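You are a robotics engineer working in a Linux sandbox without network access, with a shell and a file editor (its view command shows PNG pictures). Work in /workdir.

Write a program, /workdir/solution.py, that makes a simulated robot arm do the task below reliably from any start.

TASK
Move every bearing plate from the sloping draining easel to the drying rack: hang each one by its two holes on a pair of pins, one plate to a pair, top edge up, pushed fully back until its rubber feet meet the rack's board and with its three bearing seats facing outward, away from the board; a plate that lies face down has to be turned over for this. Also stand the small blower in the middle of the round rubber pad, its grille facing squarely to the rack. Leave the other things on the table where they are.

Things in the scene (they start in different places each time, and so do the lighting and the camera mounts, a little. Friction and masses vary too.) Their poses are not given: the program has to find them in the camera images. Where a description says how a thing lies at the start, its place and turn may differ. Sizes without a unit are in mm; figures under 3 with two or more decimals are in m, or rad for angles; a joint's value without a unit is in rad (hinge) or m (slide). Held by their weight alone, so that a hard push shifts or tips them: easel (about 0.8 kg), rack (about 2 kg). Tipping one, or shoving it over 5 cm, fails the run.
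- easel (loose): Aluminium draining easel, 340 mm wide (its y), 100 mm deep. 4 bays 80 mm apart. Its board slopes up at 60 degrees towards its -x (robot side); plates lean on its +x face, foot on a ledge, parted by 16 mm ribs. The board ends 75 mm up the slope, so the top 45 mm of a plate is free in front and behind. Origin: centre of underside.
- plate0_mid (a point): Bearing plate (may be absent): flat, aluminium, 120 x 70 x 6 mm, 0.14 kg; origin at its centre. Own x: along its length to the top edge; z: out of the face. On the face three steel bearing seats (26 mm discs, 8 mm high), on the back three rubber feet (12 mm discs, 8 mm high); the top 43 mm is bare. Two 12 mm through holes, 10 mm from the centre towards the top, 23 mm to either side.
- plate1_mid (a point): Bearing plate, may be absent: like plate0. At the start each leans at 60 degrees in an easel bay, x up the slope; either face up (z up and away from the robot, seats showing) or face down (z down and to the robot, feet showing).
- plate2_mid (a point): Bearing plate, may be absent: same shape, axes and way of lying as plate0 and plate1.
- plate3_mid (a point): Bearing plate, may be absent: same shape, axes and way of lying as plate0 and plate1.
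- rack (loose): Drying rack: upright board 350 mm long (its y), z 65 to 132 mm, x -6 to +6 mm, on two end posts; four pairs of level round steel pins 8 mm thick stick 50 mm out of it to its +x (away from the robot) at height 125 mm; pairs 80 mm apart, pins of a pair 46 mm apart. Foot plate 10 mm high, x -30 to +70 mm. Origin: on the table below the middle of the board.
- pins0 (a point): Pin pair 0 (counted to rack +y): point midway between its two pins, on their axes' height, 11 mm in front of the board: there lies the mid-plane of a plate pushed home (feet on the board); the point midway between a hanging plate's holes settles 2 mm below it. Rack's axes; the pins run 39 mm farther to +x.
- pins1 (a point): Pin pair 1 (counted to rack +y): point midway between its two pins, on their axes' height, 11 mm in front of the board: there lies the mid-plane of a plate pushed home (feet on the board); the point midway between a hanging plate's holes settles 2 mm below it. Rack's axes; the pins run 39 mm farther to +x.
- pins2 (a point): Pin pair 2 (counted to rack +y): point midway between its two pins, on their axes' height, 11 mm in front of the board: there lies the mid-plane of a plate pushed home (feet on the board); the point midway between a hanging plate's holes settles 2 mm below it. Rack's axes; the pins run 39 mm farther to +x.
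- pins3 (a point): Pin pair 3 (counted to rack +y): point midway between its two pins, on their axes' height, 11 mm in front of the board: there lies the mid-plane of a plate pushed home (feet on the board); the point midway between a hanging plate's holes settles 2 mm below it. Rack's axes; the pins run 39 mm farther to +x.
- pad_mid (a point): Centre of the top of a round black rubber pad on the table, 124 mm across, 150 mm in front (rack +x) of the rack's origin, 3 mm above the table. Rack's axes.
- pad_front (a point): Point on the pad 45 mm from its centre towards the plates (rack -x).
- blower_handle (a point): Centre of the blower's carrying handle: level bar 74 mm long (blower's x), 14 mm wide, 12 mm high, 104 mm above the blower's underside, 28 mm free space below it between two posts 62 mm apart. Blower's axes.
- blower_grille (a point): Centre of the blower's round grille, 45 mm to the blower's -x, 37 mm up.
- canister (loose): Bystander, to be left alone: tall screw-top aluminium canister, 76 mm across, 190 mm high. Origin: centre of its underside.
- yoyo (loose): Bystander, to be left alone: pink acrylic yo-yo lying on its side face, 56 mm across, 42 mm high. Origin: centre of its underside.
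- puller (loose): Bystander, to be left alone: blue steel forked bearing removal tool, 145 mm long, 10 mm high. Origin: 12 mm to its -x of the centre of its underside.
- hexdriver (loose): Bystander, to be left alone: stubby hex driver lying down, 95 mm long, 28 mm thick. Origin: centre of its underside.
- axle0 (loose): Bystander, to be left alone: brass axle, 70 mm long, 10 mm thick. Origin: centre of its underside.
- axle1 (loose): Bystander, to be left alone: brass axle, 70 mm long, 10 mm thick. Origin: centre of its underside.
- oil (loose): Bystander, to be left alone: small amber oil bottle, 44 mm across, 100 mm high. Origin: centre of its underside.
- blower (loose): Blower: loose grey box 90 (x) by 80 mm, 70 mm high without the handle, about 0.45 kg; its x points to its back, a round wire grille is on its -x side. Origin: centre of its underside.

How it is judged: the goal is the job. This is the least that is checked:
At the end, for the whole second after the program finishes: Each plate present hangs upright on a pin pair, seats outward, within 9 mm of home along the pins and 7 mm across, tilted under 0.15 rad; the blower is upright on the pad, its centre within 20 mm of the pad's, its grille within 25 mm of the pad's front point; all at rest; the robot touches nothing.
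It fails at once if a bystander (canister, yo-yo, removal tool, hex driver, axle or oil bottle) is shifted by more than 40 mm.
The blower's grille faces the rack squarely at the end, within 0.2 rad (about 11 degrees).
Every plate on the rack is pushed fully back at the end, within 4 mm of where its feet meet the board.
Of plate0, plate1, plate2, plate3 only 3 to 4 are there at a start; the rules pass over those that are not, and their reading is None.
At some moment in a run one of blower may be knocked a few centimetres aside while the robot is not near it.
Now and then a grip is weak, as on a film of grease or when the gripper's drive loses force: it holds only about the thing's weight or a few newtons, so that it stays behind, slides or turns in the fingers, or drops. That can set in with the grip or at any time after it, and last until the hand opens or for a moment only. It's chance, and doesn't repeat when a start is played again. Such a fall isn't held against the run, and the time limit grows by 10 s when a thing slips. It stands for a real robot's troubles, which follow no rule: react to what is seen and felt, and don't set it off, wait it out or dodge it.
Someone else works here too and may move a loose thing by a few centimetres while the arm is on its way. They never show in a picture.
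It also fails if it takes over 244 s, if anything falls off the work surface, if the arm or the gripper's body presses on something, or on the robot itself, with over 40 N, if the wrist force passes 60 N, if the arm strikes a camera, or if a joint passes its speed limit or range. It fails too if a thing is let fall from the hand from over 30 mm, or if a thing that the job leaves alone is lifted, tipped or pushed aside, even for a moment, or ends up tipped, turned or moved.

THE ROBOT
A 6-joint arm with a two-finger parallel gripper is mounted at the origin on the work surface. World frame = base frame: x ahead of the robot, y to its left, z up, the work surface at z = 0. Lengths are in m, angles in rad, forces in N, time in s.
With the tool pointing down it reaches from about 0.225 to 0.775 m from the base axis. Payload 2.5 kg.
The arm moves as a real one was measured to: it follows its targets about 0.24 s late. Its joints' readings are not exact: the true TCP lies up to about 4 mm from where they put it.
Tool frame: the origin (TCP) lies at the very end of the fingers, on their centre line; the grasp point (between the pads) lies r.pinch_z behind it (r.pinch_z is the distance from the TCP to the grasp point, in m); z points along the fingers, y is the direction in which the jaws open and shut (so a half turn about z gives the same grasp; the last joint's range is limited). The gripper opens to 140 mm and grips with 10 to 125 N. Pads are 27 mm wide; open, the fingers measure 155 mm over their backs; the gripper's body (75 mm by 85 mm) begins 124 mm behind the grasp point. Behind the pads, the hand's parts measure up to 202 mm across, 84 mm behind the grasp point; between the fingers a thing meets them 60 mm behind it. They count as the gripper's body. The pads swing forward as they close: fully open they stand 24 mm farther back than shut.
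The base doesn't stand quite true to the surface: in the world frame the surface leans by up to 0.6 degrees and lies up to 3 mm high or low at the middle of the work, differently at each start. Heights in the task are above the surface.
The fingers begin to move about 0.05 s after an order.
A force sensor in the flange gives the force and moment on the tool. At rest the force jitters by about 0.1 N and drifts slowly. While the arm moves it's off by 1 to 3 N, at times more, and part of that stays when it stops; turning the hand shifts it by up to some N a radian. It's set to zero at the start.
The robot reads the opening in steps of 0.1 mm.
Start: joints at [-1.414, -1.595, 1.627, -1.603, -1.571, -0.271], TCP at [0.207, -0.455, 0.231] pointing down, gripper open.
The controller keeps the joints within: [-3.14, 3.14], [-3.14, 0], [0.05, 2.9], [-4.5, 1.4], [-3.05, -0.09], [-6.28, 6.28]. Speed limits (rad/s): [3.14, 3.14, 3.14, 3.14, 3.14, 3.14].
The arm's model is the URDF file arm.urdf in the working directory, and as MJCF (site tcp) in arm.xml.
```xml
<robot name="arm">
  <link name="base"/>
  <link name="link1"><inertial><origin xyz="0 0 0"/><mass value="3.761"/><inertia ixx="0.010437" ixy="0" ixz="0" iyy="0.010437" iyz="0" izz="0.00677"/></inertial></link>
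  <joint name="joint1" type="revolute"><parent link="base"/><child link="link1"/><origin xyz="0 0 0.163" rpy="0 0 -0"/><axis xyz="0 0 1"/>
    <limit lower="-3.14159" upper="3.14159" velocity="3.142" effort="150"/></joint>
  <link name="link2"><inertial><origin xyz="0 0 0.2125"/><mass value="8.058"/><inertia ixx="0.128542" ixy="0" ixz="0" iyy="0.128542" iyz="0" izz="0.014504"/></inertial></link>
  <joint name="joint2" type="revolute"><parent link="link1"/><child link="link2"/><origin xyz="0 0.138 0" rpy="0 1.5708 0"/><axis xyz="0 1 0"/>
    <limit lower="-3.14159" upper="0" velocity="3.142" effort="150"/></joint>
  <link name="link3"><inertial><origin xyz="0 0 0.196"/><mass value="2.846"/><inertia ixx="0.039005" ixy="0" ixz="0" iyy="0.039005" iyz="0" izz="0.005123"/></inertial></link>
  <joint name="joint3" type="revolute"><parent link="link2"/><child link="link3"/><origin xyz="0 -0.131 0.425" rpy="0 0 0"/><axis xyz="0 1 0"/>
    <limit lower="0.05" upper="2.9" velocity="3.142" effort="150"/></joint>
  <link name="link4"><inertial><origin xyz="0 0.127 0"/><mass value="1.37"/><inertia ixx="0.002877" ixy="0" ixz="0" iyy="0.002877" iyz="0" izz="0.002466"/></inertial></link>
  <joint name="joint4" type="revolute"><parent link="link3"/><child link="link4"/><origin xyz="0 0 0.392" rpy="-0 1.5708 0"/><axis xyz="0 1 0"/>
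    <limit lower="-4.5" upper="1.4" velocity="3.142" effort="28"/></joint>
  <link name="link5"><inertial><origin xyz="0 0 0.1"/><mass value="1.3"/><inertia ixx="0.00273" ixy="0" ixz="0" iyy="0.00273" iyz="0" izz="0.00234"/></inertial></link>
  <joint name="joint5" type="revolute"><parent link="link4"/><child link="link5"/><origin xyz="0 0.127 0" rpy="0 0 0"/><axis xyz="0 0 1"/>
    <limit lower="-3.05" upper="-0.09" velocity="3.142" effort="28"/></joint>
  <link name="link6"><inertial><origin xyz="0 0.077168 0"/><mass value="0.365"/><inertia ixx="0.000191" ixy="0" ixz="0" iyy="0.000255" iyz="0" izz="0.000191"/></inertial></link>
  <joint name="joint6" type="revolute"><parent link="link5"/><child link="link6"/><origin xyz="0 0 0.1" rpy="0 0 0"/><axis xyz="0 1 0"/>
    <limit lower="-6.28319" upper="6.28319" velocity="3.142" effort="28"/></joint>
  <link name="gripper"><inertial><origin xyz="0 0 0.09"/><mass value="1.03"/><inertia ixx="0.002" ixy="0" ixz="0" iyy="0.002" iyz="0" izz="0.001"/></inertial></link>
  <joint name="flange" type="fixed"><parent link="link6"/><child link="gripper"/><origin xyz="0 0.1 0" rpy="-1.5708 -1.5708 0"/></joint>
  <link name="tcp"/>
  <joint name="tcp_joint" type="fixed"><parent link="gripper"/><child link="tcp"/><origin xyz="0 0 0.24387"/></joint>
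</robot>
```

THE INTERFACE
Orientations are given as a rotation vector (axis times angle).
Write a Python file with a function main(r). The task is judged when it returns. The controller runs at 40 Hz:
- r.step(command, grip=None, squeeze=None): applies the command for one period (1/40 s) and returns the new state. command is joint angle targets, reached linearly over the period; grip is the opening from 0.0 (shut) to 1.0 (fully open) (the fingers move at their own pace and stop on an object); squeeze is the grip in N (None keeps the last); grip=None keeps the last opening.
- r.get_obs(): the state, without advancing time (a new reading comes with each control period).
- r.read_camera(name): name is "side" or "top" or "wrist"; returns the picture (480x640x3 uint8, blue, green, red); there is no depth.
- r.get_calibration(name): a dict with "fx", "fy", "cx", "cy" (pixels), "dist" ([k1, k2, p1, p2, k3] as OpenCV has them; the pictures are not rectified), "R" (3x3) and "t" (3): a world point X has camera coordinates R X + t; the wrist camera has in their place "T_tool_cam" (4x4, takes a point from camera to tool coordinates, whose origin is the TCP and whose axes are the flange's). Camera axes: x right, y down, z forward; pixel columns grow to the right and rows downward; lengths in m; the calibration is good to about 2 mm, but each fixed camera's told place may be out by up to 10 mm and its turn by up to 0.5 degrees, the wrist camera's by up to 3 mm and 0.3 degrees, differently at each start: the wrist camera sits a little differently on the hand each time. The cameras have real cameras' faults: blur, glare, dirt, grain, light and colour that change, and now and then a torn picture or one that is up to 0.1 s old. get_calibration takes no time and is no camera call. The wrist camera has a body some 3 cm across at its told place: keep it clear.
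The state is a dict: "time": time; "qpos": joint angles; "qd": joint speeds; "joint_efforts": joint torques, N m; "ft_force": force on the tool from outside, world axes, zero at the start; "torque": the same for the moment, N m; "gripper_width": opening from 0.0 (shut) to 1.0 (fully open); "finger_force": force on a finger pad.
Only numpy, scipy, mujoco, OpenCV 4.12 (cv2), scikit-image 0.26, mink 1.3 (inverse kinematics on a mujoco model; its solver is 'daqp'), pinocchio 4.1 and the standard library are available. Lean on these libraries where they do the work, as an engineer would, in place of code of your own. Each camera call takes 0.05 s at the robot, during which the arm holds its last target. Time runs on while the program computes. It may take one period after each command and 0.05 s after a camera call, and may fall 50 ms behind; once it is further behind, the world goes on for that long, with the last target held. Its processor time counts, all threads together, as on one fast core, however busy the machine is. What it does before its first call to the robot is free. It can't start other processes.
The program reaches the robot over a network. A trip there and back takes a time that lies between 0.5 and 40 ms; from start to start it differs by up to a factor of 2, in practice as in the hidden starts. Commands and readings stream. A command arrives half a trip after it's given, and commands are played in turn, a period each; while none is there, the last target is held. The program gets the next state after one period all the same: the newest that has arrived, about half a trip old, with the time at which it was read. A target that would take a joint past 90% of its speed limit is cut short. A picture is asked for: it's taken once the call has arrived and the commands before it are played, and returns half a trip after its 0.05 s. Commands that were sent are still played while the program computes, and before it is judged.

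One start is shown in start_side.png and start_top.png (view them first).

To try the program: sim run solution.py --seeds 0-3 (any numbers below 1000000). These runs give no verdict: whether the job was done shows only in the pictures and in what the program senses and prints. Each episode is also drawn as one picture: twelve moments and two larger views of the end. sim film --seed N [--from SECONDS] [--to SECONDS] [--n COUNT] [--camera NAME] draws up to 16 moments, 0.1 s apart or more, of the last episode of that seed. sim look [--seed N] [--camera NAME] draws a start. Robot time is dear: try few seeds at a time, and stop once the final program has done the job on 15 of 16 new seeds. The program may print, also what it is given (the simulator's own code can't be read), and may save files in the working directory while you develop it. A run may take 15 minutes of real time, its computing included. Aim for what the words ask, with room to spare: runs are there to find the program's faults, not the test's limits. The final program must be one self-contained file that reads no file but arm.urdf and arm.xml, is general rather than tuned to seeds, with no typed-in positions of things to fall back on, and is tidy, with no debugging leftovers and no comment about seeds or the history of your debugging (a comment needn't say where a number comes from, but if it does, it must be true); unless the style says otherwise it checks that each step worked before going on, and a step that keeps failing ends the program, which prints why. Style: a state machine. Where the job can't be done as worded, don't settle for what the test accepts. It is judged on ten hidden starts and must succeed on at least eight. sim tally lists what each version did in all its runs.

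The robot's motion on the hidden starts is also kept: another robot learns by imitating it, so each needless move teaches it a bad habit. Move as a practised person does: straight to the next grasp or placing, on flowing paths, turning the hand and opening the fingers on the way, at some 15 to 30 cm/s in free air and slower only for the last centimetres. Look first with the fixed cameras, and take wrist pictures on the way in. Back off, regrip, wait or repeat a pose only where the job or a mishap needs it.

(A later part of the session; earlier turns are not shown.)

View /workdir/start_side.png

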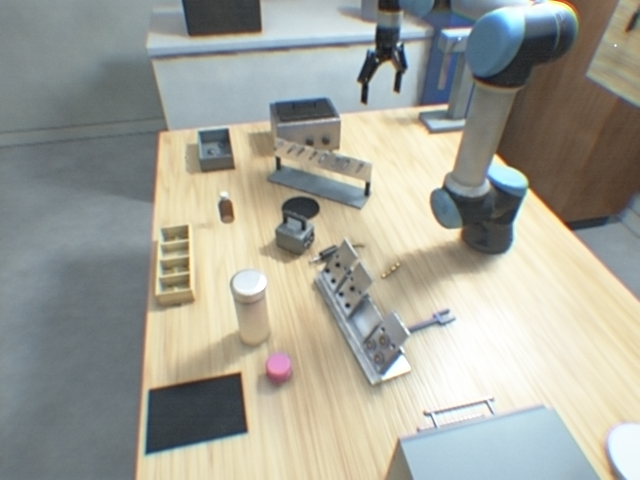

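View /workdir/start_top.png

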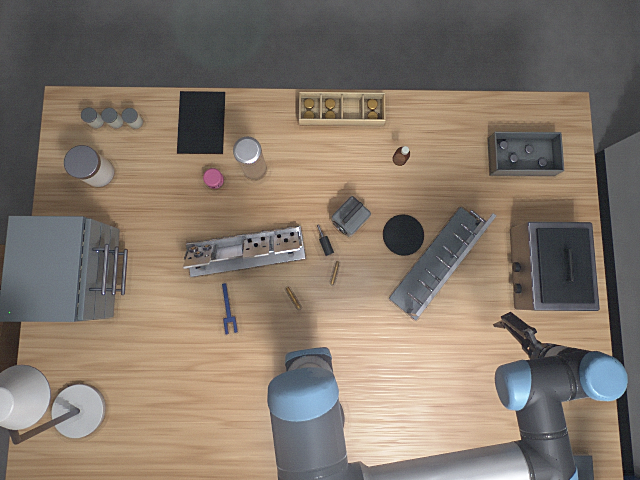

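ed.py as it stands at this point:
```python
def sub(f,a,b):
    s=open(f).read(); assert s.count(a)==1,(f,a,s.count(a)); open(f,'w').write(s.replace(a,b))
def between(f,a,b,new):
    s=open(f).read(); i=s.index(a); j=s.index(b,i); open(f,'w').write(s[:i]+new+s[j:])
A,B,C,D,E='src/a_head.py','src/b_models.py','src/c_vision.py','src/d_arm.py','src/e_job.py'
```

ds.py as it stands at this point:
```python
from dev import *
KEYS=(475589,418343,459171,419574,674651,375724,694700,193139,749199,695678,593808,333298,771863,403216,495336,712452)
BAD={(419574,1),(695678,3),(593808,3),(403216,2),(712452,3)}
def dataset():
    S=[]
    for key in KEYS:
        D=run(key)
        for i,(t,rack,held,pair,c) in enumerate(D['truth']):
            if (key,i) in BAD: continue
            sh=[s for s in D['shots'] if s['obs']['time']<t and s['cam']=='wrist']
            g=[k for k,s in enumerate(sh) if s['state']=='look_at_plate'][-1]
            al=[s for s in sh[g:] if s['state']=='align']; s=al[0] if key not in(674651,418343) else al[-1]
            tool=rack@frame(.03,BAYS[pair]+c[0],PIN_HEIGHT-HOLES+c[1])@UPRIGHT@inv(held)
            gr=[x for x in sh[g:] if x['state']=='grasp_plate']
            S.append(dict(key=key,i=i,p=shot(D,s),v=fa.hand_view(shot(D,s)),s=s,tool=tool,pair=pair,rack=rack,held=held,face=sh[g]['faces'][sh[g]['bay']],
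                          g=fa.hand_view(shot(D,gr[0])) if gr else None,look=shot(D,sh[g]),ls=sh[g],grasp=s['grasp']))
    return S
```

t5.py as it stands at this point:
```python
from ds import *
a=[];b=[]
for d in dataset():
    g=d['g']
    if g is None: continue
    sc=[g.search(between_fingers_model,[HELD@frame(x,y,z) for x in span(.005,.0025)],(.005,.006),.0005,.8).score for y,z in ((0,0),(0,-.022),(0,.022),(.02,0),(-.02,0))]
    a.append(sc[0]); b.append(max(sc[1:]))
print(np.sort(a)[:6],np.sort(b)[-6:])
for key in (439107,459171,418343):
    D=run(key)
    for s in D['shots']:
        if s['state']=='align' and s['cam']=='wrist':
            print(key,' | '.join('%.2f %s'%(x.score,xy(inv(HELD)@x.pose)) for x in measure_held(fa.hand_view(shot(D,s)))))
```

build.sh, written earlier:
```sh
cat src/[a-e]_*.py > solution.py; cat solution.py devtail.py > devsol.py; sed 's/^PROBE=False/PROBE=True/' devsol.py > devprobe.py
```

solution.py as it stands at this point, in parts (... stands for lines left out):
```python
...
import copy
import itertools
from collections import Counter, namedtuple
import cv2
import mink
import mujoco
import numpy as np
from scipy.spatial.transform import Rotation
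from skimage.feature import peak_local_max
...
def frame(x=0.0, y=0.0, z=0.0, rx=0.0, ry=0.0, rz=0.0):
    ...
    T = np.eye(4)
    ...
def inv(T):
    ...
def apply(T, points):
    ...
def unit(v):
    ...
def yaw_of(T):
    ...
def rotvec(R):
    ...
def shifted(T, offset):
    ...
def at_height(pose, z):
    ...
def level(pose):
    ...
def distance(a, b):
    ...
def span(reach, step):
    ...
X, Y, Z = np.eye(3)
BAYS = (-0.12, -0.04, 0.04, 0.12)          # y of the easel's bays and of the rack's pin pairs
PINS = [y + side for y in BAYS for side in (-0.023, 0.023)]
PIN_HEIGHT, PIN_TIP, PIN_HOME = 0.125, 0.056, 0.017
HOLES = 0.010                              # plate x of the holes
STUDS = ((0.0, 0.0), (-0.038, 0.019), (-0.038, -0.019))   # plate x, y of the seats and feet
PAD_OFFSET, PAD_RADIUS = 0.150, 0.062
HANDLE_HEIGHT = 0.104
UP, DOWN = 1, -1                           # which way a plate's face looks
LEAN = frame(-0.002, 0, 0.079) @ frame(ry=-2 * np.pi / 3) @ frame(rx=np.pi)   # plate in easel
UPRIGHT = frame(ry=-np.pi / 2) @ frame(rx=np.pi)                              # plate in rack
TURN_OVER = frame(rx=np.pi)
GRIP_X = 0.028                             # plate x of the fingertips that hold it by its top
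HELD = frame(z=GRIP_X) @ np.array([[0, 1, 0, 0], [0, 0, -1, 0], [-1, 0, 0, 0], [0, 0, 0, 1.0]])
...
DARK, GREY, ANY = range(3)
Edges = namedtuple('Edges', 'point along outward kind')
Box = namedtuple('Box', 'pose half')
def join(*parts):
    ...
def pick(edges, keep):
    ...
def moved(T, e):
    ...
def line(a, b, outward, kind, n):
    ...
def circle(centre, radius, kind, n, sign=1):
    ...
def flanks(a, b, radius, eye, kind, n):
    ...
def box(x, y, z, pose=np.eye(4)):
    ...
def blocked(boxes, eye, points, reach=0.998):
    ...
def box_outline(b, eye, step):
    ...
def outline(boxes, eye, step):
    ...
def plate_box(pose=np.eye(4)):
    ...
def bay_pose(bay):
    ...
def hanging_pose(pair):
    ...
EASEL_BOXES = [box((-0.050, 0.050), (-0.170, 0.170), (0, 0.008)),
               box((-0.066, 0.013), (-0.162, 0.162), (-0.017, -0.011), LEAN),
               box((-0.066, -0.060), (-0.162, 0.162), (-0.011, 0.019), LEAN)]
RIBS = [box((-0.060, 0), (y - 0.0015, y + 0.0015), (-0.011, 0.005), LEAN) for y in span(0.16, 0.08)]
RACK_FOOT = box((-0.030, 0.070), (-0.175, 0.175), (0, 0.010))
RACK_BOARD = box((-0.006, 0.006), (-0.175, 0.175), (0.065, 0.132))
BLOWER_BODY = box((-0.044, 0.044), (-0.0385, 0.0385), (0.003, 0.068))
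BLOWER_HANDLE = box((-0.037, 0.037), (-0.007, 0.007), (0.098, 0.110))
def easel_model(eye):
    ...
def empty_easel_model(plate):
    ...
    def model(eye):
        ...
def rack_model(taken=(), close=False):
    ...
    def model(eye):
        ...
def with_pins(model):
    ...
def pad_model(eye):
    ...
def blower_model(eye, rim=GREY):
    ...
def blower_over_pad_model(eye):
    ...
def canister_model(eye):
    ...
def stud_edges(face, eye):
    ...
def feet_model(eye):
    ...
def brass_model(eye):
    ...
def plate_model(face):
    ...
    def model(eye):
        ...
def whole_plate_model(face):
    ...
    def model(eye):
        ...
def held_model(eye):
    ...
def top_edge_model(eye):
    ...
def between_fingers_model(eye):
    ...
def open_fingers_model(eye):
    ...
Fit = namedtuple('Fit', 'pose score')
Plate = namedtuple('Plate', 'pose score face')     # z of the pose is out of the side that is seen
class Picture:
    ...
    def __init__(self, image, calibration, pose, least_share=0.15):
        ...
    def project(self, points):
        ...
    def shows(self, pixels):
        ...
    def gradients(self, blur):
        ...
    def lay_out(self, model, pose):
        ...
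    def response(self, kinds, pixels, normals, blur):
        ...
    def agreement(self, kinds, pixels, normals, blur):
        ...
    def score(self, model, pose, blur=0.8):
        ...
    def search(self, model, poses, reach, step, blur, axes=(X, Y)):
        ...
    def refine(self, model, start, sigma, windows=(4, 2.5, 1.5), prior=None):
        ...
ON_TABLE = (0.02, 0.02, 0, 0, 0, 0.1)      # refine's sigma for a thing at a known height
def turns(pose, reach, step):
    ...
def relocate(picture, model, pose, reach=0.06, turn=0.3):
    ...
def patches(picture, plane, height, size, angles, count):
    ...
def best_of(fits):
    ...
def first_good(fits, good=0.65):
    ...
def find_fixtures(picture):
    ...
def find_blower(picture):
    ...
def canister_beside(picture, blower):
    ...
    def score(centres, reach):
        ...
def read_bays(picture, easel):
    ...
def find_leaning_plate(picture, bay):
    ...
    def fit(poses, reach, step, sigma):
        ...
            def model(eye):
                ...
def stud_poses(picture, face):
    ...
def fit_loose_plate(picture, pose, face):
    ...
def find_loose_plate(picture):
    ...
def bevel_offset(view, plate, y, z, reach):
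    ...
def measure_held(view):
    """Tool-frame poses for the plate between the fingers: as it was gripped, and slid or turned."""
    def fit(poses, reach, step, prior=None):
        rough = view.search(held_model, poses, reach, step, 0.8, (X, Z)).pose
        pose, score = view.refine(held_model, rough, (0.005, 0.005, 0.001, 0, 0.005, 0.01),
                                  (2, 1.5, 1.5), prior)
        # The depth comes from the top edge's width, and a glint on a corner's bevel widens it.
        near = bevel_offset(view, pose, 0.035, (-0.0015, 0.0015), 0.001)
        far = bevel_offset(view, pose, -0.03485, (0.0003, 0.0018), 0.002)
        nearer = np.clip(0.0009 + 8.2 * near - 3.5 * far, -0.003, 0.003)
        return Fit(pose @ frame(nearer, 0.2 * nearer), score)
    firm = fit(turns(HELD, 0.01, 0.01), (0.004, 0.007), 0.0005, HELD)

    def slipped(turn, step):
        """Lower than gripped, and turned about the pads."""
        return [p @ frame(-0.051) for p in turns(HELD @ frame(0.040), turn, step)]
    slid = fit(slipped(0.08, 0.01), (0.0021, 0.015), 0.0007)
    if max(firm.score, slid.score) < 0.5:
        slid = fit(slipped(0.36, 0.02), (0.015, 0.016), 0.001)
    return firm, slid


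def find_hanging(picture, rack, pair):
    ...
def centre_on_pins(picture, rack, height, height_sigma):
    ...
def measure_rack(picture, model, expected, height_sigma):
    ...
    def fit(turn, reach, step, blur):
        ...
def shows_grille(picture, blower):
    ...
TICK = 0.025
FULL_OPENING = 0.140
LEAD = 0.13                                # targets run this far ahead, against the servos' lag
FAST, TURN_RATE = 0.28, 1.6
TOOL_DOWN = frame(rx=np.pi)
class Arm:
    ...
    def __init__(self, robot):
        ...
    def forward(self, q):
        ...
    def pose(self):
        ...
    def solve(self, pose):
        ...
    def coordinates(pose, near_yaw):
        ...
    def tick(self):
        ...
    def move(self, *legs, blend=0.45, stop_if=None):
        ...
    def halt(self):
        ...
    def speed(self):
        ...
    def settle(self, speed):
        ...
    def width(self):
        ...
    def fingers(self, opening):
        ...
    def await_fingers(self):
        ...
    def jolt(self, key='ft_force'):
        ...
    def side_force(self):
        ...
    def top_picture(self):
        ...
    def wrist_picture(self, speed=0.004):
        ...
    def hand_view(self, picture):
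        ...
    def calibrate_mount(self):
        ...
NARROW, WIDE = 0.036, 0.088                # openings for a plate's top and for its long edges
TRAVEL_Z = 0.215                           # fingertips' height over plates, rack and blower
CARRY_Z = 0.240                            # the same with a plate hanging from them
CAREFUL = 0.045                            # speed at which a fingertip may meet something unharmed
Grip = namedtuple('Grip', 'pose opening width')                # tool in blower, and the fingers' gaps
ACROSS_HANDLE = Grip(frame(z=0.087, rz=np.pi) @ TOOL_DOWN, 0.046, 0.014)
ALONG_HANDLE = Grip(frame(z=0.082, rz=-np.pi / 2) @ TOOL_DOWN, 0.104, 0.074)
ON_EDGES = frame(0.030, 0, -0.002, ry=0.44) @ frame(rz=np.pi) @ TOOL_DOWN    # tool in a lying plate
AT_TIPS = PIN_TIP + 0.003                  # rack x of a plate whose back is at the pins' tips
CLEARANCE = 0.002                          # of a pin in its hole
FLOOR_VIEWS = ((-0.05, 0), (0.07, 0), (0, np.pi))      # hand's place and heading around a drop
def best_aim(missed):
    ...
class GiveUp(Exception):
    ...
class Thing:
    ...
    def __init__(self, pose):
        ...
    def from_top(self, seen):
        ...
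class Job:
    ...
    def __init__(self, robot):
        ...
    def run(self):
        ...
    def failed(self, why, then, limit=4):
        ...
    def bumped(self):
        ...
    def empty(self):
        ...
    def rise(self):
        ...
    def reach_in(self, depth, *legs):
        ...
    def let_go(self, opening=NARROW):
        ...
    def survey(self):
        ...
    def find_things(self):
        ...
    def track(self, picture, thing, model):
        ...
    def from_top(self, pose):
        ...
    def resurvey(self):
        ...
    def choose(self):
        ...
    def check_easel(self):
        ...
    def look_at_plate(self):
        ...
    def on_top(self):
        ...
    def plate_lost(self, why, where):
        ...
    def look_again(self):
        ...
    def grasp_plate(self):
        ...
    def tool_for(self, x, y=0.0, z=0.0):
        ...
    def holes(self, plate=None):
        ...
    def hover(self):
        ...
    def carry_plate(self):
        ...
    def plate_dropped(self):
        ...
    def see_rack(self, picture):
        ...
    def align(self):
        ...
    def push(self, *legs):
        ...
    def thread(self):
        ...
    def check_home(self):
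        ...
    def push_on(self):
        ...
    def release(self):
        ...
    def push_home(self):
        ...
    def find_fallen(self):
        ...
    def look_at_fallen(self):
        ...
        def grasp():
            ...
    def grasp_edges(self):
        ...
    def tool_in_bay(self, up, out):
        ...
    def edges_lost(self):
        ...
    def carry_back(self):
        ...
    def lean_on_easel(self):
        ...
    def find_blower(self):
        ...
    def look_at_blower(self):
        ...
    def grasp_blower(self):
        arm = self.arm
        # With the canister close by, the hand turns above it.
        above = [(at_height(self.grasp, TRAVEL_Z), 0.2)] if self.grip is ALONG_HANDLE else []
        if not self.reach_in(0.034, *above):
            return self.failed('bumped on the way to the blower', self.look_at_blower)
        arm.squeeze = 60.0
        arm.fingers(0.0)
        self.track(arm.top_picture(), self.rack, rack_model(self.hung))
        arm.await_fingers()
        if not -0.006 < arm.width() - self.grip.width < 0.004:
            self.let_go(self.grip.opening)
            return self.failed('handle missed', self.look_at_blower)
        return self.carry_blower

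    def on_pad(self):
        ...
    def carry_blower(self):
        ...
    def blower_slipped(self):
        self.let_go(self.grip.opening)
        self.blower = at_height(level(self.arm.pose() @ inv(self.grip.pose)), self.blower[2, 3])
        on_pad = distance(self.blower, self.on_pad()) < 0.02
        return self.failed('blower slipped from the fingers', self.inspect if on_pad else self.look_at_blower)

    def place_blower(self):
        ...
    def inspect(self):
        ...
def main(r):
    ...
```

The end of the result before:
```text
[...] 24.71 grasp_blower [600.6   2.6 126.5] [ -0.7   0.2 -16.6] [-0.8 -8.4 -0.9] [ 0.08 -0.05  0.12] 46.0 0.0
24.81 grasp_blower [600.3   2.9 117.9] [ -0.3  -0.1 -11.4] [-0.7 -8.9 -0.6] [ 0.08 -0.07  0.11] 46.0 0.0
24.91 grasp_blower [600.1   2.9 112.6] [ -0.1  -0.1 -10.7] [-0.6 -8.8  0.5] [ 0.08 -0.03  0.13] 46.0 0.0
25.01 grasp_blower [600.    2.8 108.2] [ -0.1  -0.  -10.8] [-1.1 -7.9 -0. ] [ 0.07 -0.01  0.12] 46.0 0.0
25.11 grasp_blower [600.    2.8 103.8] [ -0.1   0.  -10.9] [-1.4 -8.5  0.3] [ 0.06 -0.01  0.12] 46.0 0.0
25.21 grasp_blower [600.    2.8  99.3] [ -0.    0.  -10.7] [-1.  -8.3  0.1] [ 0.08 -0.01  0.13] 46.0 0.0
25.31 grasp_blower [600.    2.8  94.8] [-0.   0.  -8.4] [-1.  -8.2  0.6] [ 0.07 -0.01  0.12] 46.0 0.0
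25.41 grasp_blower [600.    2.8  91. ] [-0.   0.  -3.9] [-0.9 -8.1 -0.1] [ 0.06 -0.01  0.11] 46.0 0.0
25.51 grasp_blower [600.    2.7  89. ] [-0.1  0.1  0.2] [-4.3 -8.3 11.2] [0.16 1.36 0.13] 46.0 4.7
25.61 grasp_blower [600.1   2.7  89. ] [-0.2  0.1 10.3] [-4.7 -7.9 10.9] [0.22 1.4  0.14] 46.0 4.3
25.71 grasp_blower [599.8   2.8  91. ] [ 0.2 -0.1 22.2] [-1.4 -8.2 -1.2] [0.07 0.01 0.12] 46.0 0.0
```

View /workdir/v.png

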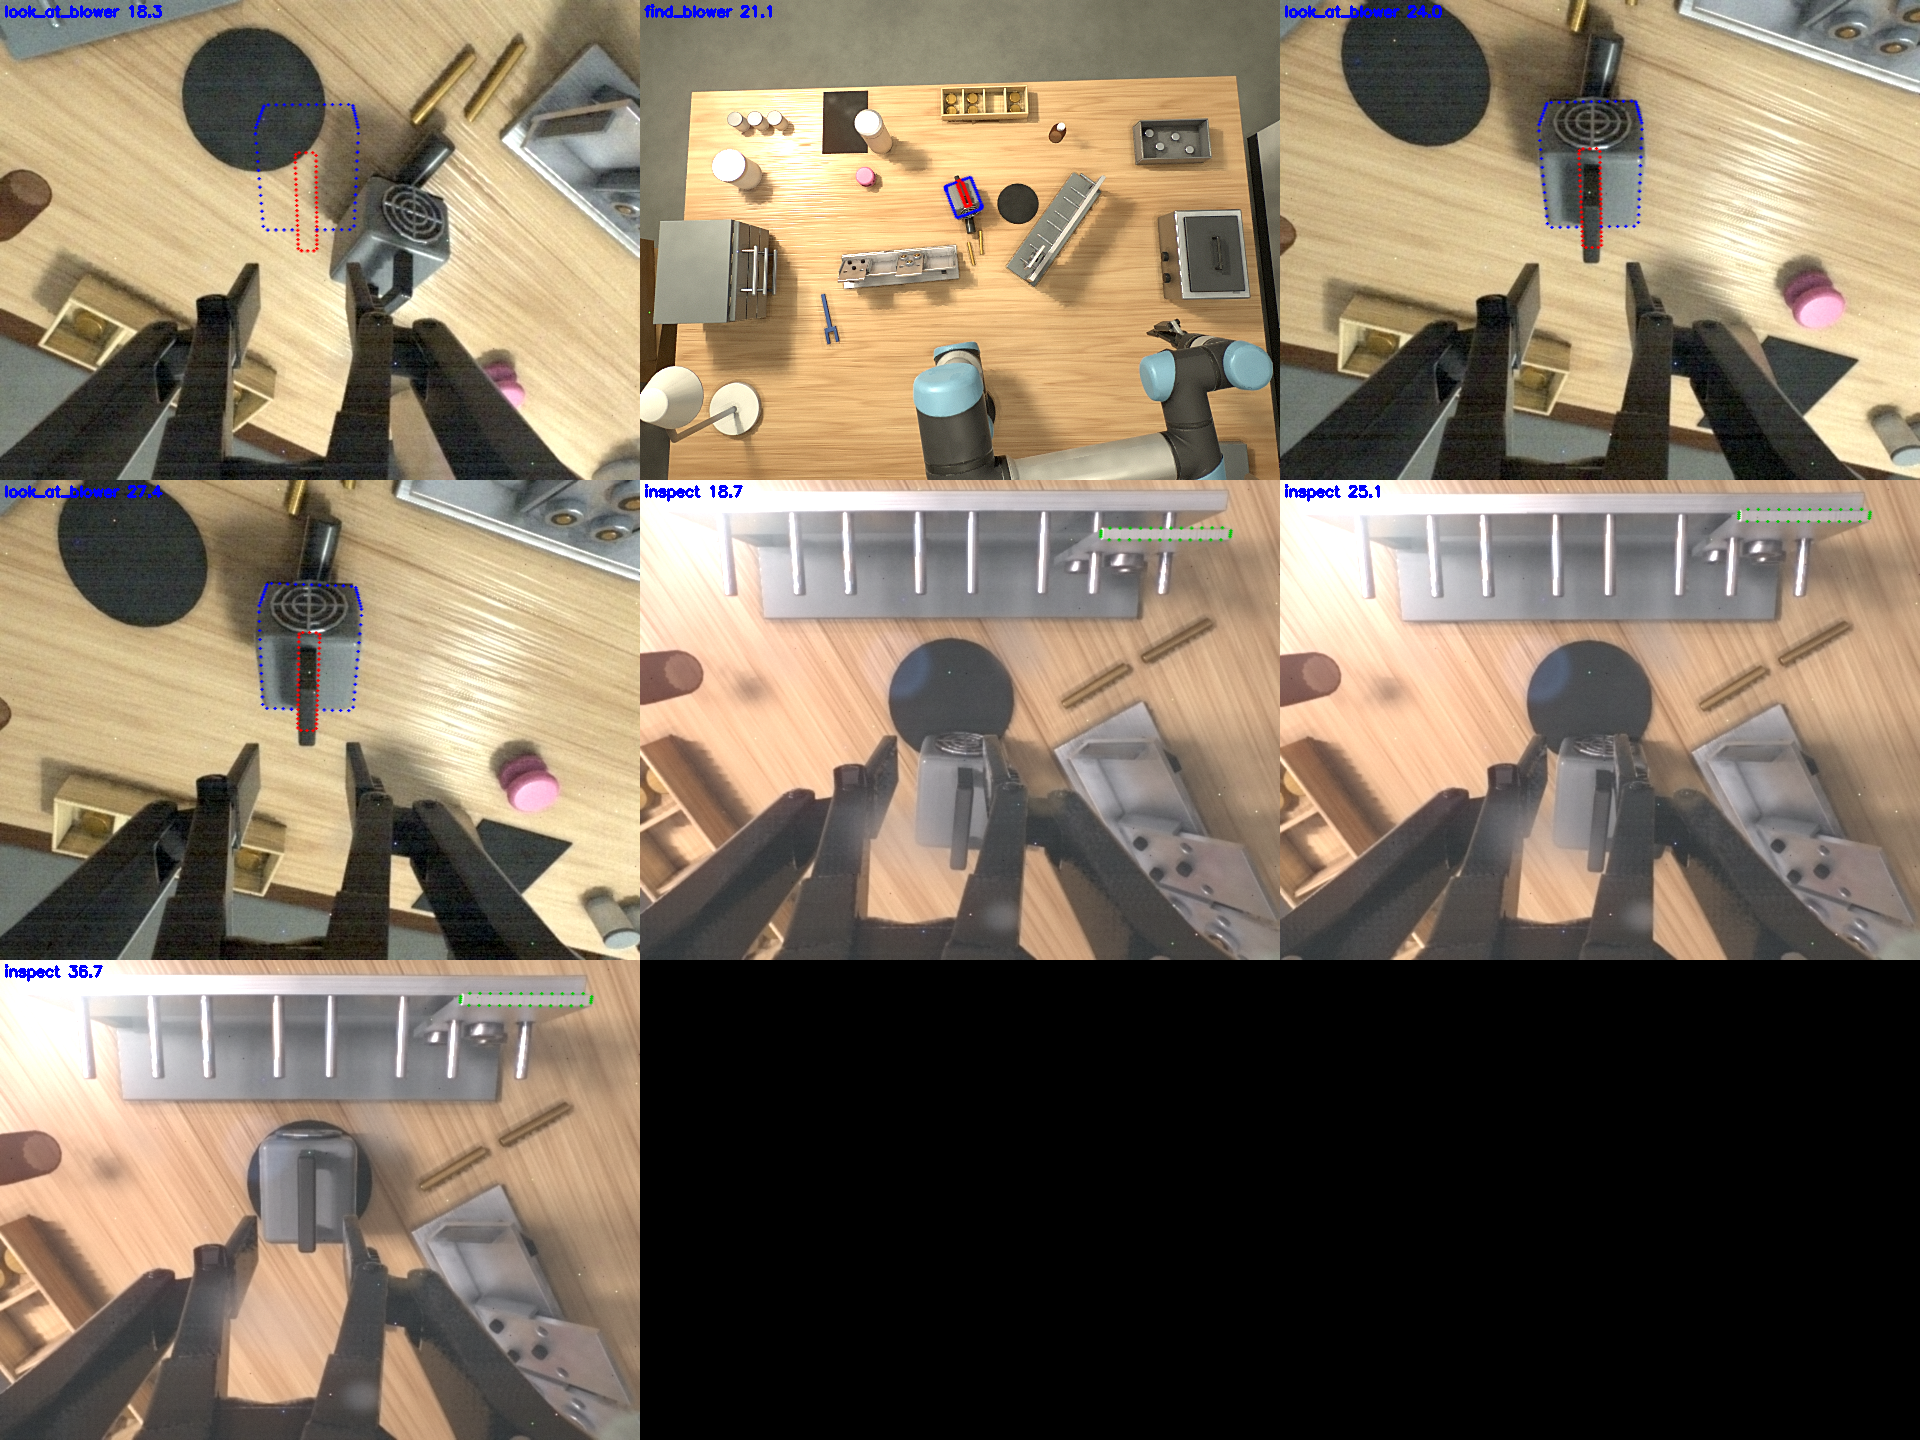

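```bash
cd /workdir; python3 - <<'E'
from ed import *
sub(E,"""        self.let_go(self.grip.opening)
        self.blower = at_height(level(self.arm.pose() @ inv(self.grip.pose)), self.blower[2, 3])
""","""        self.blower = at_height(level(self.arm.pose() @ inv(self.grip.pose)), self.blower[2, 3])
        self.let_go(self.grip.opening)
""")
sub(E,"""            return self.failed('bumped on the way to the blower', self.look_at_blower)
""","""            # It may stand askew on something, so the next grip is higher up.
            self.grip = self.grip._replace(pose=shifted(self.grip.pose, 0.006 * Z))
            return self.failed('bumped on the way to the blower', self.look_at_blower, 3)
""")
sub(E,"if self.grip is ALONG_HANDLE else []","if self.grip.width == ALONG_HANDLE.width else []")
sub(C,"(0.015, 0.016), 0.001)","(0.025, 0.016), 0.001)")
E
cat > t5.py <<'E'
from ds import *
a=[];b=[]
for d in dataset():
    g=d['g']
    if g is None: continue
    t=time.time(); f=g.search(between_fingers_model,[HELD@frame(x) for x in span(.005,.0025)],(.028,.006),.0007,.8); a.append((f.score,f.pose[0,3]*1e3,time.time()-t))
a=np.array(a); print(np.sort(a[:,0])[:4],np.sort(abs(a[:,1]))[-5:],a[:,2].mean())
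E
python3 t5.py; sh build.sh; awk 'length>105{print FILENAME": "FNR": "length}' src/*.py | wc -l;  awk 'length>110' solution.py | wc -l; python3 - <<'E'
import re,ast
s=open('/workdir/solution.py').read()
names=set(re.findall(r'def (\w+)',s))|set(re.findall(r'^([A-Z_]+)\b',s,re.M))|set(re.findall(r'self\.(\w+)',s))|set(re.findall(r'\b[A-Z][A-Z_]{2,}\b',s))
print([n for n in names if len(re.findall(r'\b'+n+r'\b',s))<2])
E
cat src/e_job.py
```

```text
[0.4341 0.5657 0.5734 0.5868] [1.4 1.4 2.1 2.1 2.1] 0.03534120168441381
10
0
['main', 'INTER_CUBIC', 'HANDLE_HEIGHT', 'MORPH_CLOSE']

# ---------------------------------------------------------------- the job

NARROW, WIDE = 0.036, 0.088                # openings for a plate's top and for its long edges
TRAVEL_Z = 0.215                           # fingertips' height over plates, rack and blower
CARRY_Z = 0.240                            # the same with a plate hanging from them
CAREFUL = 0.045                            # speed at which a fingertip may meet something unharmed
Grip = namedtuple('Grip', 'pose opening width')                # tool in blower, and the fingers' gaps
ACROSS_HANDLE = Grip(frame(z=0.087, rz=np.pi) @ TOOL_DOWN, 0.046, 0.014)
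ALONG_HANDLE = Grip(frame(z=0.082, rz=-np.pi / 2) @ TOOL_DOWN, 0.104, 0.074)
ON_EDGES = frame(0.030, 0, -0.002, ry=0.44) @ frame(rz=np.pi) @ TOOL_DOWN    # tool in a lying plate
AT_TIPS = PIN_TIP + 0.003                  # rack x of a plate whose back is at the pins' tips
CLEARANCE = 0.002                          # of a pin in its hole
FLOOR_VIEWS = ((-0.05, 0), (0.07, 0), (0, np.pi))      # hand's place and heading around a drop


def best_aim(missed):
    """The offset (y, z) from the measured pins that is likeliest to fit, given those that missed.

    Also returns that likelihood. The measurement's error is taken as heavy-tailed, larger in z.
    """
    y, z = np.meshgrid(*[span(0.01, 0.0002)] * 2)
    belief = (1 + (y / 0.0014) ** 2 + (z / 0.0024) ** 2) ** -3
    belief /= belief.sum()
    for a, b in missed:
        belief[np.hypot(y - a, z - b) < 1.2 * CLEARANCE] *= 0.03
    chance = cv2.filter2D(belief, -1, np.exp(-(np.hypot(y, z) / CLEARANCE) ** 4))
    i = chance.argmax()
    return (y.flat[i], z.flat[i]), chance.flat[i]


class GiveUp(Exception):
    pass


class Thing:
    """A thing's best known pose, which the wrist camera sets and the top camera watches."""

    def __init__(self, pose):
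        self.pose = self.seen = pose
        self.correction = np.eye(4)        # from the top camera's pose to the wrist camera's

    def from_top(self, seen):
        if distance(seen, self.seen) < 0.003 and abs(yaw_of(inv(seen) @ self.seen)) < 0.02:
            self.correction = inv(seen) @ self.pose
        else:
            self.pose = at_height(seen @ self.correction, self.pose[2, 3])
        self.seen = seen


class Job:
    """The state machine: each state is a method that returns the next state."""

    def __init__(self, robot):
        self.arm = Arm(robot)
        self.lookout = self.arm.pose()     # from here the arm hides nothing from the top camera
        self.failures = Counter()
        self.easel = self.rack = None      # Things
        self.blower = self.grip = None     # its pose, and how it is taken
        self.rack_height_sigma = 0.004
        self.faces = {}                    # bay -> UP or DOWN, for the plates on the easel
        self.hung = []                     # pin pairs that carry a plate
        self.drops = []                    # poses at which plates were lost
        self.views = 0                     # looks so far for the last lost plate
        self.plate = None                  # the plate in work, as last seen
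        self.bay = self.pair = None        # where it comes from and goes to
        self.grasp = None                  # tool pose for the next or last grasp
        self.held = None                   # pose of the held plate in the tool frame
        self.depth_bias = 0.0              # of the measured depth of a plate in the fingers
        self.aim = (0, 0)                  # offset of its holes from the measured pins
        self.misses = []                   # tool poses in the rack's frame that missed the pins
        self.stopped = None                # tool pose at which the last try ended

    def run(self):
        state = self.survey
        while state is not None:
            state = state()

    def failed(self, why, then, limit=4):
        self.failures[why] += 1
        if self.failures[why] > limit:
            raise GiveUp(why)
        print(f"{self.arm.state['time']:.1f} s: {why}; trying again")
        return then

    def bumped(self):
        return np.linalg.norm(self.arm.jolt()) > 7

    def empty(self):
        return self.arm.width() < 0.002

    def rise(self):
        """A first leg that takes the fingers straight up, clear of everything."""
        pose = self.arm.pose()
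        return at_height(pose, max(TRAVEL_Z, pose[2, 3])), 0.2

    def reach_in(self, depth, *legs):
        """Move to self.grasp, carefully for the last depth; back out again on a bump."""
        legs += ((self.grasp @ frame(z=-depth), 0.18), (self.grasp, CAREFUL))
        if self.arm.move(*legs, blend=0.4, stop_if=self.bumped):
            return True
        self.arm.move((self.arm.pose() @ frame(z=-0.03), 0.1), blend=0.2)
        return False

    def let_go(self, opening=NARROW):
        self.arm.fingers(opening)
        self.arm.await_fingers()

    # ---- looking from above

    def survey(self):
        if not self.arm.calibrate_mount():
            return self.failed('fingertips not seen by the wrist camera', self.survey)
        return self.find_things

    def find_things(self):
        picture = self.arm.top_picture()
        rack, easel = find_fixtures(picture)
        if min(rack.score, easel.score) < 0.5:
            return self.failed('rack or easel not found', self.find_things)
        self.rack, self.easel = Thing(rack.pose), Thing(easel.pose)
        self.faces = read_bays(picture, easel.pose)
        if len(self.faces) < 3:
            return self.failed('fewer than three plates seen', self.find_things)
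        return self.choose

    def track(self, picture, thing, model):
        fit = relocate(picture, model, thing.seen)
        if fit.score > 0.55:
            thing.from_top(fit.pose)
        return fit.score > 0.55

    def from_top(self, pose):
        """A pose from the top camera, less the error that camera showed at the rack."""
        return shifted(pose, (self.rack.seen @ self.rack.correction - self.rack.seen)[:3, 3])

    def resurvey(self):
        """After a mishap with the blower: get out of the top camera's way and take stock."""
        self.arm.move(self.rise(), (self.lookout, FAST))
        if not self.track(self.arm.top_picture(), self.rack, rack_model(self.hung)):
            return self.failed('rack lost from view', self.resurvey)
        return self.find_blower

    def choose(self):
        if len(self.hung) == len(BAYS):
            return self.find_blower
        self.pair = max(p for p in range(4) if p not in self.hung)
        self.held, self.views = None, 0
        if not self.faces:
            return self.find_fallen if self.drops else self.check_easel
        self.bay = min(self.faces, key=lambda b: distance(self.easel.pose @ bay_pose(b), self.rack.pose))
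        return self.look_at_plate

    def check_easel(self):
        picture = self.arm.top_picture()
        if self.track(picture, self.easel, easel_model):
            self.faces = read_bays(picture, self.easel.seen)
        if self.faces:
            return self.failed('a plate is still on the easel', self.choose, 2)
        if len(self.hung) < 3:
            raise GiveUp('a plate is missing')
        return self.find_blower

    # ---- from the easel to the rack

    def look_at_plate(self):
        """Arrive with the hand already turned so that the seats will face outward at the rack."""
        side = -self.faces[self.bay]
        bay = self.easel.pose @ frame(y=BAYS[self.bay])
        view = level(bay) @ frame(0, -0.02 * side, TRAVEL_Z, rz=side * np.pi / 2) @ TOOL_DOWN
        self.arm.opening = NARROW
        self.arm.move(self.rise(), (view, FAST))
        self.plate = find_leaning_plate(self.arm.wrist_picture(0.008), bay)
        if self.plate.score < 0.5 and self.held is not None:
            return self.plate_lost('plate has fallen out of its bay', bay)
        if self.plate.score < 0.5:
            del self.faces[self.bay]
            return self.failed('plate not seen in its bay', self.choose)
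        easel = level(self.plate.pose @ inv(bay_pose(self.bay)))
        self.easel.pose = at_height(easel, self.easel.pose[2, 3])
        if distance(self.plate.pose, bay @ LEAN) > 0.035 or self.plate.face != self.faces[self.bay]:
            self.faces[self.bay] = self.plate.face
            return self.failed('plate not as expected', self.look_at_plate)
        self.grasp = self.on_top()
        return self.grasp_plate

    def on_top(self):
        """Tool pose for the plate's top; a little in front of it, so as not to press on the easel."""
        turn = np.eye(4) if self.plate.face == UP else TURN_OVER
        return self.plate.pose @ frame(z=0.001) @ turn @ inv(HELD)

    def plate_lost(self, why, where):
        """Note the place for later: the way back for a fallen plate needs an empty easel."""
        self.faces.pop(self.bay, None)
        self.drops.append(where)
        return self.failed(why, self.choose)

    def look_again(self):
        return self.look_at_plate if self.bay in self.faces else self.look_at_fallen

    def grasp_plate(self):
        arm = self.arm
        if not self.reach_in(0.042):
            return self.failed('bumped on the way to the plate', self.look_again)
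        view = arm.hand_view(arm.wrist_picture(0.02))
        edge = view.search(between_fingers_model, [HELD @ frame(x) for x in span(0.005, 0.0025)],
                           (0.005, 0.006), 0.0005, 0.8)
        if edge.score > 0.4:
            arm.fingers(0.0)
            self.track(arm.top_picture(), self.rack, rack_model(self.hung))
            arm.await_fingers()
            if 0.002 < arm.width() < 0.009:
                self.held, self.misses, self.stopped = HELD, [], None
                return self.carry_plate
            self.let_go()
        arm.move((self.grasp @ frame(z=-0.045), 0.12), blend=0.3)
        return self.failed('plate not between the fingers', self.look_again)

    def tool_for(self, x, y=0.0, z=0.0):
        """Tool pose that puts the held plate's holes on the pins' axes, x from the rack's origin."""
        plate = frame(x, BAYS[self.pair] + y, PIN_HEIGHT - HOLES + z) @ UPRIGHT
        return self.rack.pose @ plate @ inv(self.held)

    def holes(self, plate=None):
        """The point between a plate's holes, by default the held one's, from the pair's axis."""
        plate = self.arm.pose() @ self.held if plate is None else plate
        return apply(inv(self.rack.pose) @ plate, HOLES * X) - (0, BAYS[self.pair], PIN_HEIGHT)

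    def hover(self):
        return self.tool_for(0.100, z=0.035)

    def carry_plate(self):
        outward = level(self.plate.pose @ inv(LEAN))[:3, 0]
        out = shifted(self.grasp, 0.03 * Z - 0.006 * outward)
        up = at_height(shifted(level(self.grasp), 0.012 * outward), CARRY_Z) @ TOOL_DOWN
        over = at_height(self.tool_for(0.150), CARRY_Z - 0.01)
        if self.arm.move((out, 0.1), (up, 0.22), (over, FAST), (self.hover(), 0.2), stop_if=self.empty):
            return self.align
        if distance(self.arm.pose(), self.grasp) < 0.03:
            return self.failed('plate stayed behind', self.look_again)
        return self.plate_dropped

    def plate_dropped(self):
        return self.plate_lost('plate slipped from the fingers', self.arm.pose())

    def see_rack(self, picture):
        fit = measure_rack(picture, rack_model(self.hung, close=True), self.rack.pose,
                           self.rack_height_sigma)
        if fit.score > 0.4:
            self.rack.pose = fit.pose
            self.rack_height_sigma = 0.0008
        return fit.score > 0.4

    def align(self):
        """Measure the pins and the plate in the fingers in one picture."""
        picture = self.arm.wrist_picture()
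        if self.empty():
            return self.plate_dropped
        if not self.see_rack(picture):
            self.arm.move((shifted(self.arm.pose(), 0.015 * Z), 0.1))
            self.track(self.arm.top_picture(), self.rack, rack_model(self.hung))
            return self.failed('pins not seen', self.align)
        ground = level(at_height(self.rack.pose, 0))
        if self.stopped is not None and abs(self.holes(self.stopped @ self.held)[0] - AT_TIPS) < 0.005:
            self.misses.append(inv(ground) @ self.stopped)
        firm, slid = measure_held(self.arm.hand_view(picture))
        if max(firm.score, slid.score) < 0.4:
            firm = Fit(HELD, 0.4)
        # The plates stand equally high on the easel, so the earlier ones tell the depth too.
        depth = apply(inv(HELD), firm.pose[:3, 3])[0] - self.depth_bias
        pull = 0.4 * depth if self.hung and abs(depth) < 0.0035 else 0
        firm = Fit(firm.pose @ frame(-self.depth_bias - pull), firm.score)
        choices = []
        for held, weight in ((firm.pose, 1), (slid.pose, np.exp((slid.score - firm.score - 0.07) / 0.04))):
            aim, chance = best_aim([self.holes(ground @ miss @ held)[1:] for miss in self.misses])
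            choices.append((weight * chance, held, aim))
        _, self.held, self.aim = max(choices, key=lambda c: c[0])
        return self.thread

    def push(self, *legs):
        """Follow legs, then press the plate on towards the board; stop at the first resistance."""
        outward = self.rack.pose[:3, 0]
        legs += ((PIN_HOME + 0.005, 0.08), (PIN_HOME - 0.004, 0.015))
        ahead = [(self.tool_for(x, *self.aim), speed) for x, speed in legs if x < self.holes()[0]]
        self.arm.move(*ahead, blend=0.3,
                      stop_if=lambda: self.empty() or self.arm.side_force() @ outward > 2.0)

    def thread(self):
        """Slide the plate onto the pins and back until its feet meet the board."""
        if self.holes()[0] < AT_TIPS + 0.006:         # the rack has come closer
            self.arm.move((self.tool_for(AT_TIPS + 0.01, *self.holes()[1:]), 0.07), blend=0.25)
        self.push((AT_TIPS + 0.013, 0.11), (AT_TIPS + 0.005, 0.06), (AT_TIPS - 0.003, 0.022))
        return self.check_home

    def check_home(self):
        """The rack may have been moved meanwhile, so look before letting go."""
        if self.empty():
            return self.plate_dropped
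        if self.holes()[0] < AT_TIPS - 0.005 and self.see_rack(self.arm.wrist_picture(0.02)):
            x, y, _ = self.holes()
            on_pins = x < AT_TIPS - 0.005 and abs(y - self.aim[0]) < 0.005
            if on_pins and x < PIN_HOME + 0.002:
                return self.release
            if on_pins:
                return self.failed('plate not yet at the board', self.push_on)
        self.stopped = self.arm.pose()
        back = max(AT_TIPS - self.holes()[0], 0) + 0.009
        self.arm.move((shifted(self.arm.pose(), back * self.rack.pose[:3, 0]), 0.07), blend=0.25)
        return self.failed('plate missed the pins', self.align, 12)

    def push_on(self):
        self.push()
        return self.check_home

    def release(self):
        self.arm.fingers(NARROW)
        depth = apply(inv(HELD), self.held[:3, 3])[0] - self.aim[1]
        if abs(depth) < (0.0045 if self.hung else 0.007):
            self.easel.pose = shifted(self.easel.pose, depth / LEAN[2, 0] * Z)
        self.depth_bias += 0.5 * np.clip(self.aim[1], -0.003, 0.003)
        self.hung.append(self.pair)
        self.faces.pop(self.bay, None)
        if self.faces:
            self.track(self.arm.top_picture(), self.easel, easel_model)
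        self.arm.await_fingers()
        return self.choose

    def push_home(self):
        """Take a hanging plate by its top again and push it back to the board."""
        self.hung.remove(self.pair)
        self.arm.opening = NARROW
        self.arm.move(self.rise(), (at_height(self.grasp, TRAVEL_Z), FAST))
        if not self.reach_in(0.042):
            raise GiveUp('cannot reach a plate that hangs off the board')
        self.arm.fingers(0.0)
        self.arm.await_fingers()
        self.held, self.aim = HELD, (0, 0)
        self.push()
        self.let_go()
        self.hung.append(self.pair)
        return self.inspect

    # ---- a fallen plate: taken by its top if that stands up, else put back onto the easel

    def find_fallen(self):
        x, y = self.drops[-1][:2, 3]
        offset, heading = FLOOR_VIEWS[self.views]
        self.arm.opening = NARROW
        view = frame(x, y, 0.29, rz=np.arctan2(y, x)) @ frame(offset, rz=heading) @ TOOL_DOWN
        self.arm.move(self.rise(), (view, FAST))
        self.plate = find_loose_plate(self.arm.wrist_picture())
        if self.plate.score > 0.55:
            self.drops.pop()
            return self.look_at_fallen
        self.views += 1
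        if self.views == len(FLOOR_VIEWS):
            raise GiveUp('a fallen plate cannot be found')
        return self.find_fallen

    def look_at_fallen(self):
        standing = self.plate.pose[2, 0] > 0.6

        def grasp():
            return self.on_top() if standing else self.plate.pose @ ON_EDGES
        if grasp()[2, 2] > -0.55:
            raise GiveUp('a fallen plate lies where the hand cannot take it')
        view = grasp() @ frame(z=(TRAVEL_Z - grasp()[2, 3]) / grasp()[2, 2])
        self.arm.opening = NARROW if standing else WIDE
        self.arm.move(self.rise(), (view, FAST))
        plate = fit_loose_plate(self.arm.wrist_picture(), self.plate.pose, self.plate.face)
        if plate.score > max(0.5, self.plate.score - 0.2):
            self.plate = plate
        elif plate.score < 0.35 and not standing:      # one that stands is seen edge on from here
            return self.plate_lost('fallen plate not where it was', self.plate.pose)
        self.grasp = grasp()
        return self.grasp_plate if standing else self.grasp_edges

    def grasp_edges(self):
        """Feel for what the plate lies on, then close just above that on its long edges."""
        arm = self.arm
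        legs = [(self.grasp @ frame(z=z), speed)
                for z, speed in ((-0.15, 0.1), (-0.008, 0.03), (0.013, 0.018))]
        if not arm.move(*legs, blend=0.35, stop_if=lambda: arm.jolt() @ self.grasp[:3, 2] < -4.5):
            arm.move((arm.pose() @ frame(z=-0.005), 0.03), blend=0.15)
        self.grasp = arm.pose()
        self.held = inv(self.grasp) @ self.plate.pose
        if self.held[2, 3] < 0.03:
            arm.fingers(0.0)
            arm.await_fingers()
            if 0.063 < arm.width() < 0.074:
                self.held[1, 3] = 0
                return self.carry_back
            self.let_go(WIDE)
        arm.move((self.grasp @ frame(z=-0.04), 0.1), blend=0.3)
        return self.failed('fallen plate missed', self.look_at_fallen, 2)

    def tool_in_bay(self, up, out):
        return self.easel.pose @ bay_pose(self.bay) @ frame(up, 0, out) @ inv(self.held)

    def edges_lost(self):
        return self.arm.width() < 0.06

    def carry_back(self):
        self.bay = 1
        above = self.tool_in_bay(0.045, 0.035)
        self.arm.move((shifted(self.grasp, 0.04 * Z), 0.12), (at_height(self.grasp, TRAVEL_Z), 0.22),
                      (at_height(above, CARRY_Z), 0.25), (above, 0.15), stop_if=self.edges_lost)
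        return self.plate_dropped if self.edges_lost() else self.lean_on_easel

    def lean_on_easel(self):
        """Measure the bay and the plate in one picture, then slide the plate down to the ledge."""
        arm = self.arm
        picture = arm.wrist_picture()
        held = fit_loose_plate(arm.hand_view(picture), self.held, self.plate.face)
        if held.score > 0.55:
            self.held = held.pose
        model = empty_easel_model(inv(self.easel.pose) @ arm.pose() @ self.held)
        rough = picture.search(model, turns(self.easel.pose, 0.1, 0.02), 0.03, 0.0015, 1.2)
        easel = picture.refine(model, rough.pose, (0.005, 0.005, 0.003, 0, 0, 0.03))
        if easel.score > 0.35:
            self.easel.pose = easel.pose
        arm.move((self.tool_in_bay(0.02, 0.002), 0.08), (self.tool_in_bay(0.008, 0.001), 0.05),
                 (self.tool_in_bay(-0.008, 0.001), 0.015), blend=0.3,
                 stop_if=lambda: self.edges_lost() or arm.jolt()[2] > 3.5)
        if self.edges_lost():
            return self.plate_dropped
        self.let_go(WIDE)
        arm.move((arm.pose() @ frame(z=-0.05), 0.12), self.rise())
        self.faces[self.bay] = self.plate.face
        return self.look_at_plate

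    # ---- the blower

    def find_blower(self):
        picture = self.arm.top_picture()
        fit = find_blower(picture)
        if fit.score < 0.48:
            return self.failed('blower not found', self.resurvey)
        self.grip = ALONG_HANDLE if canister_beside(picture, fit.pose) else ACROSS_HANDLE
        # The end towards the robot is looked at first.
        away = fit.pose[:3, 0] @ fit.pose[:3, 3] > 0
        self.blower = self.from_top(fit.pose @ frame(rz=0 if away else np.pi))
        return self.look_at_blower

    def look_at_blower(self):
        self.arm.opening = self.grip.opening
        view = self.blower @ frame(z=0.2) @ frame(ry=-0.35) @ frame(rz=np.pi) @ TOOL_DOWN
        self.arm.move(self.rise(), (view, FAST))
        picture = self.arm.wrist_picture(0.02)
        fit = first_good((picture.refine(model, picture.search(
            model, turns(self.blower, turn, 0.06), reach, 0.003, 2.0).pose, (0.01, 0.01, 0.002, 0, 0, 0.1))
            for model, reach, turn in ((blower_model, 0.018, 0.06), (blower_over_pad_model, 0.018, 0.06),
                                       (blower_model, 0.07, 0.48))), 0.5)
        if fit.score < 0.4:
            return self.failed('blower not seen from the hand', self.resurvey)
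        self.blower = fit.pose
        if not shows_grille(picture, fit.pose):
            self.blower = fit.pose @ frame(rz=np.pi)
            return self.failed('no grille on this end of the blower', self.look_at_blower)
        self.grasp = fit.pose @ self.grip.pose
        return self.grasp_blower

    def grasp_blower(self):
        arm = self.arm
        # With the canister close by, the hand turns above it.
        above = [(at_height(self.grasp, TRAVEL_Z), 0.2)] if self.grip.width == ALONG_HANDLE.width else []
        if not self.reach_in(0.034, *above):
            # It may stand askew on something, so the next grip is higher up.
            self.grip = self.grip._replace(pose=shifted(self.grip.pose, 0.006 * Z))
            return self.failed('bumped on the way to the blower', self.look_at_blower, 3)
        arm.squeeze = 60.0
        arm.fingers(0.0)
        self.track(arm.top_picture(), self.rack, rack_model(self.hung))
        arm.await_fingers()
        if not -0.006 < arm.width() - self.grip.width < 0.004:
            self.let_go(self.grip.opening)
            return self.failed('handle missed', self.look_at_blower)
        return self.carry_blower

    def on_pad(self):
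        return self.rack.pose @ frame(PAD_OFFSET, 0, 0.003)

    def carry_blower(self):
        goal = self.on_pad() @ self.grip.pose
        way = apply(inv(self.easel.pose), np.linspace(self.grasp[:3, 3], goal[:3, 3], 20))
        lift = 0.125 if (np.abs(way[:, :2]) < (0.12, 0.24)).all(1).any() else 0.06     # over the easel
        if self.arm.move((shifted(self.grasp, lift * Z), 0.18), (shifted(goal, lift * Z), 0.25),
                         (shifted(goal, 0.035 * Z), 0.14), stop_if=self.empty):
            return self.place_blower
        return self.blower_slipped

    def blower_slipped(self):
        self.blower = at_height(level(self.arm.pose() @ inv(self.grip.pose)), self.blower[2, 3])
        self.let_go(self.grip.opening)
        on_pad = distance(self.blower, self.on_pad()) < 0.02
        return self.failed('blower slipped from the fingers', self.inspect if on_pad else self.look_at_blower)

    def place_blower(self):
        arm = self.arm
        picture = arm.wrist_picture(0.03)
        self.see_rack(picture)
        view = copy.copy(picture)          # as from hand_view, but with the fingers masked
        view.pose = arm.mount
        held = inv(self.grip.pose)
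        rough = view.search(blower_over_pad_model, [held @ frame(z=z) for z in (0, -0.007, -0.014, -0.021)],
                            (0.024, 0.002), 0.002, 2.0)
        fit = view.refine(blower_over_pad_model, rough.pose, (0.005, 0.005, 0.005, 0, 0, 0.01))
        if fit.score > 0.4:
            held = fit.pose
        goal = self.on_pad() @ inv(held)
        arm.move((shifted(goal, 0.016 * Z), 0.09), (shifted(goal, 0.007 * Z), 0.04),
                 (shifted(goal, -0.012 * Z), 0.016), blend=0.3,
                 stop_if=lambda: self.empty() or arm.jolt()[2] > 3)
        if self.empty():
            return self.blower_slipped
        self.let_go(self.grip.opening)
        return self.inspect

    def inspect(self):
        """One picture from over the pad shows the rack, the plates and the blower."""
        view = self.on_pad() @ frame(-0.005, 0, 0.105) @ ACROSS_HANDLE.pose
        if distance(self.arm.pose(), view) < 0.04:
            self.arm.move((view, 0.2))
        else:
            self.arm.move(self.rise(), (at_height(view, TRAVEL_Z), FAST), (view, 0.15))
        picture = self.arm.wrist_picture(0.01)
        if not self.see_rack(picture):
            return self.failed('rack not seen at the last check', self.inspect)
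        for pair in self.hung:
            plate = find_hanging(picture, self.rack.pose, pair)
            if plate.score > 0.6 and apply(inv(self.rack.pose), plate.pose[:3, 3])[0] > PIN_HOME + 0.0035:
                self.pair, self.grasp = pair, plate.pose @ inv(HELD)
                return self.failed('a plate hangs off the board', self.push_home)
        rough = picture.search(blower_over_pad_model, turns(self.on_pad(), 0.18, 0.06), 0.024, 0.003, 2.0)
        fit = picture.refine(blower_over_pad_model, rough.pose, (0.01, 0.01, 0, 0, 0, 0.1))
        if fit.score < 0.35:
            return self.failed('blower not seen on the pad', self.resurvey)
        error = inv(self.on_pad()) @ fit.pose
        if distance(error, np.eye(4)) > 0.010 or abs(yaw_of(error)) > 0.1:
            self.blower = fit.pose
            return self.failed('blower stands off the middle of the pad', self.look_at_blower)
        print(f'Done: {len(self.hung)} plates hung, blower on its pad.')
        return None


def main(r):
    try:
        Job(r).run()
    except GiveUp as why:
        print(f'Stopped: {why}.')
```

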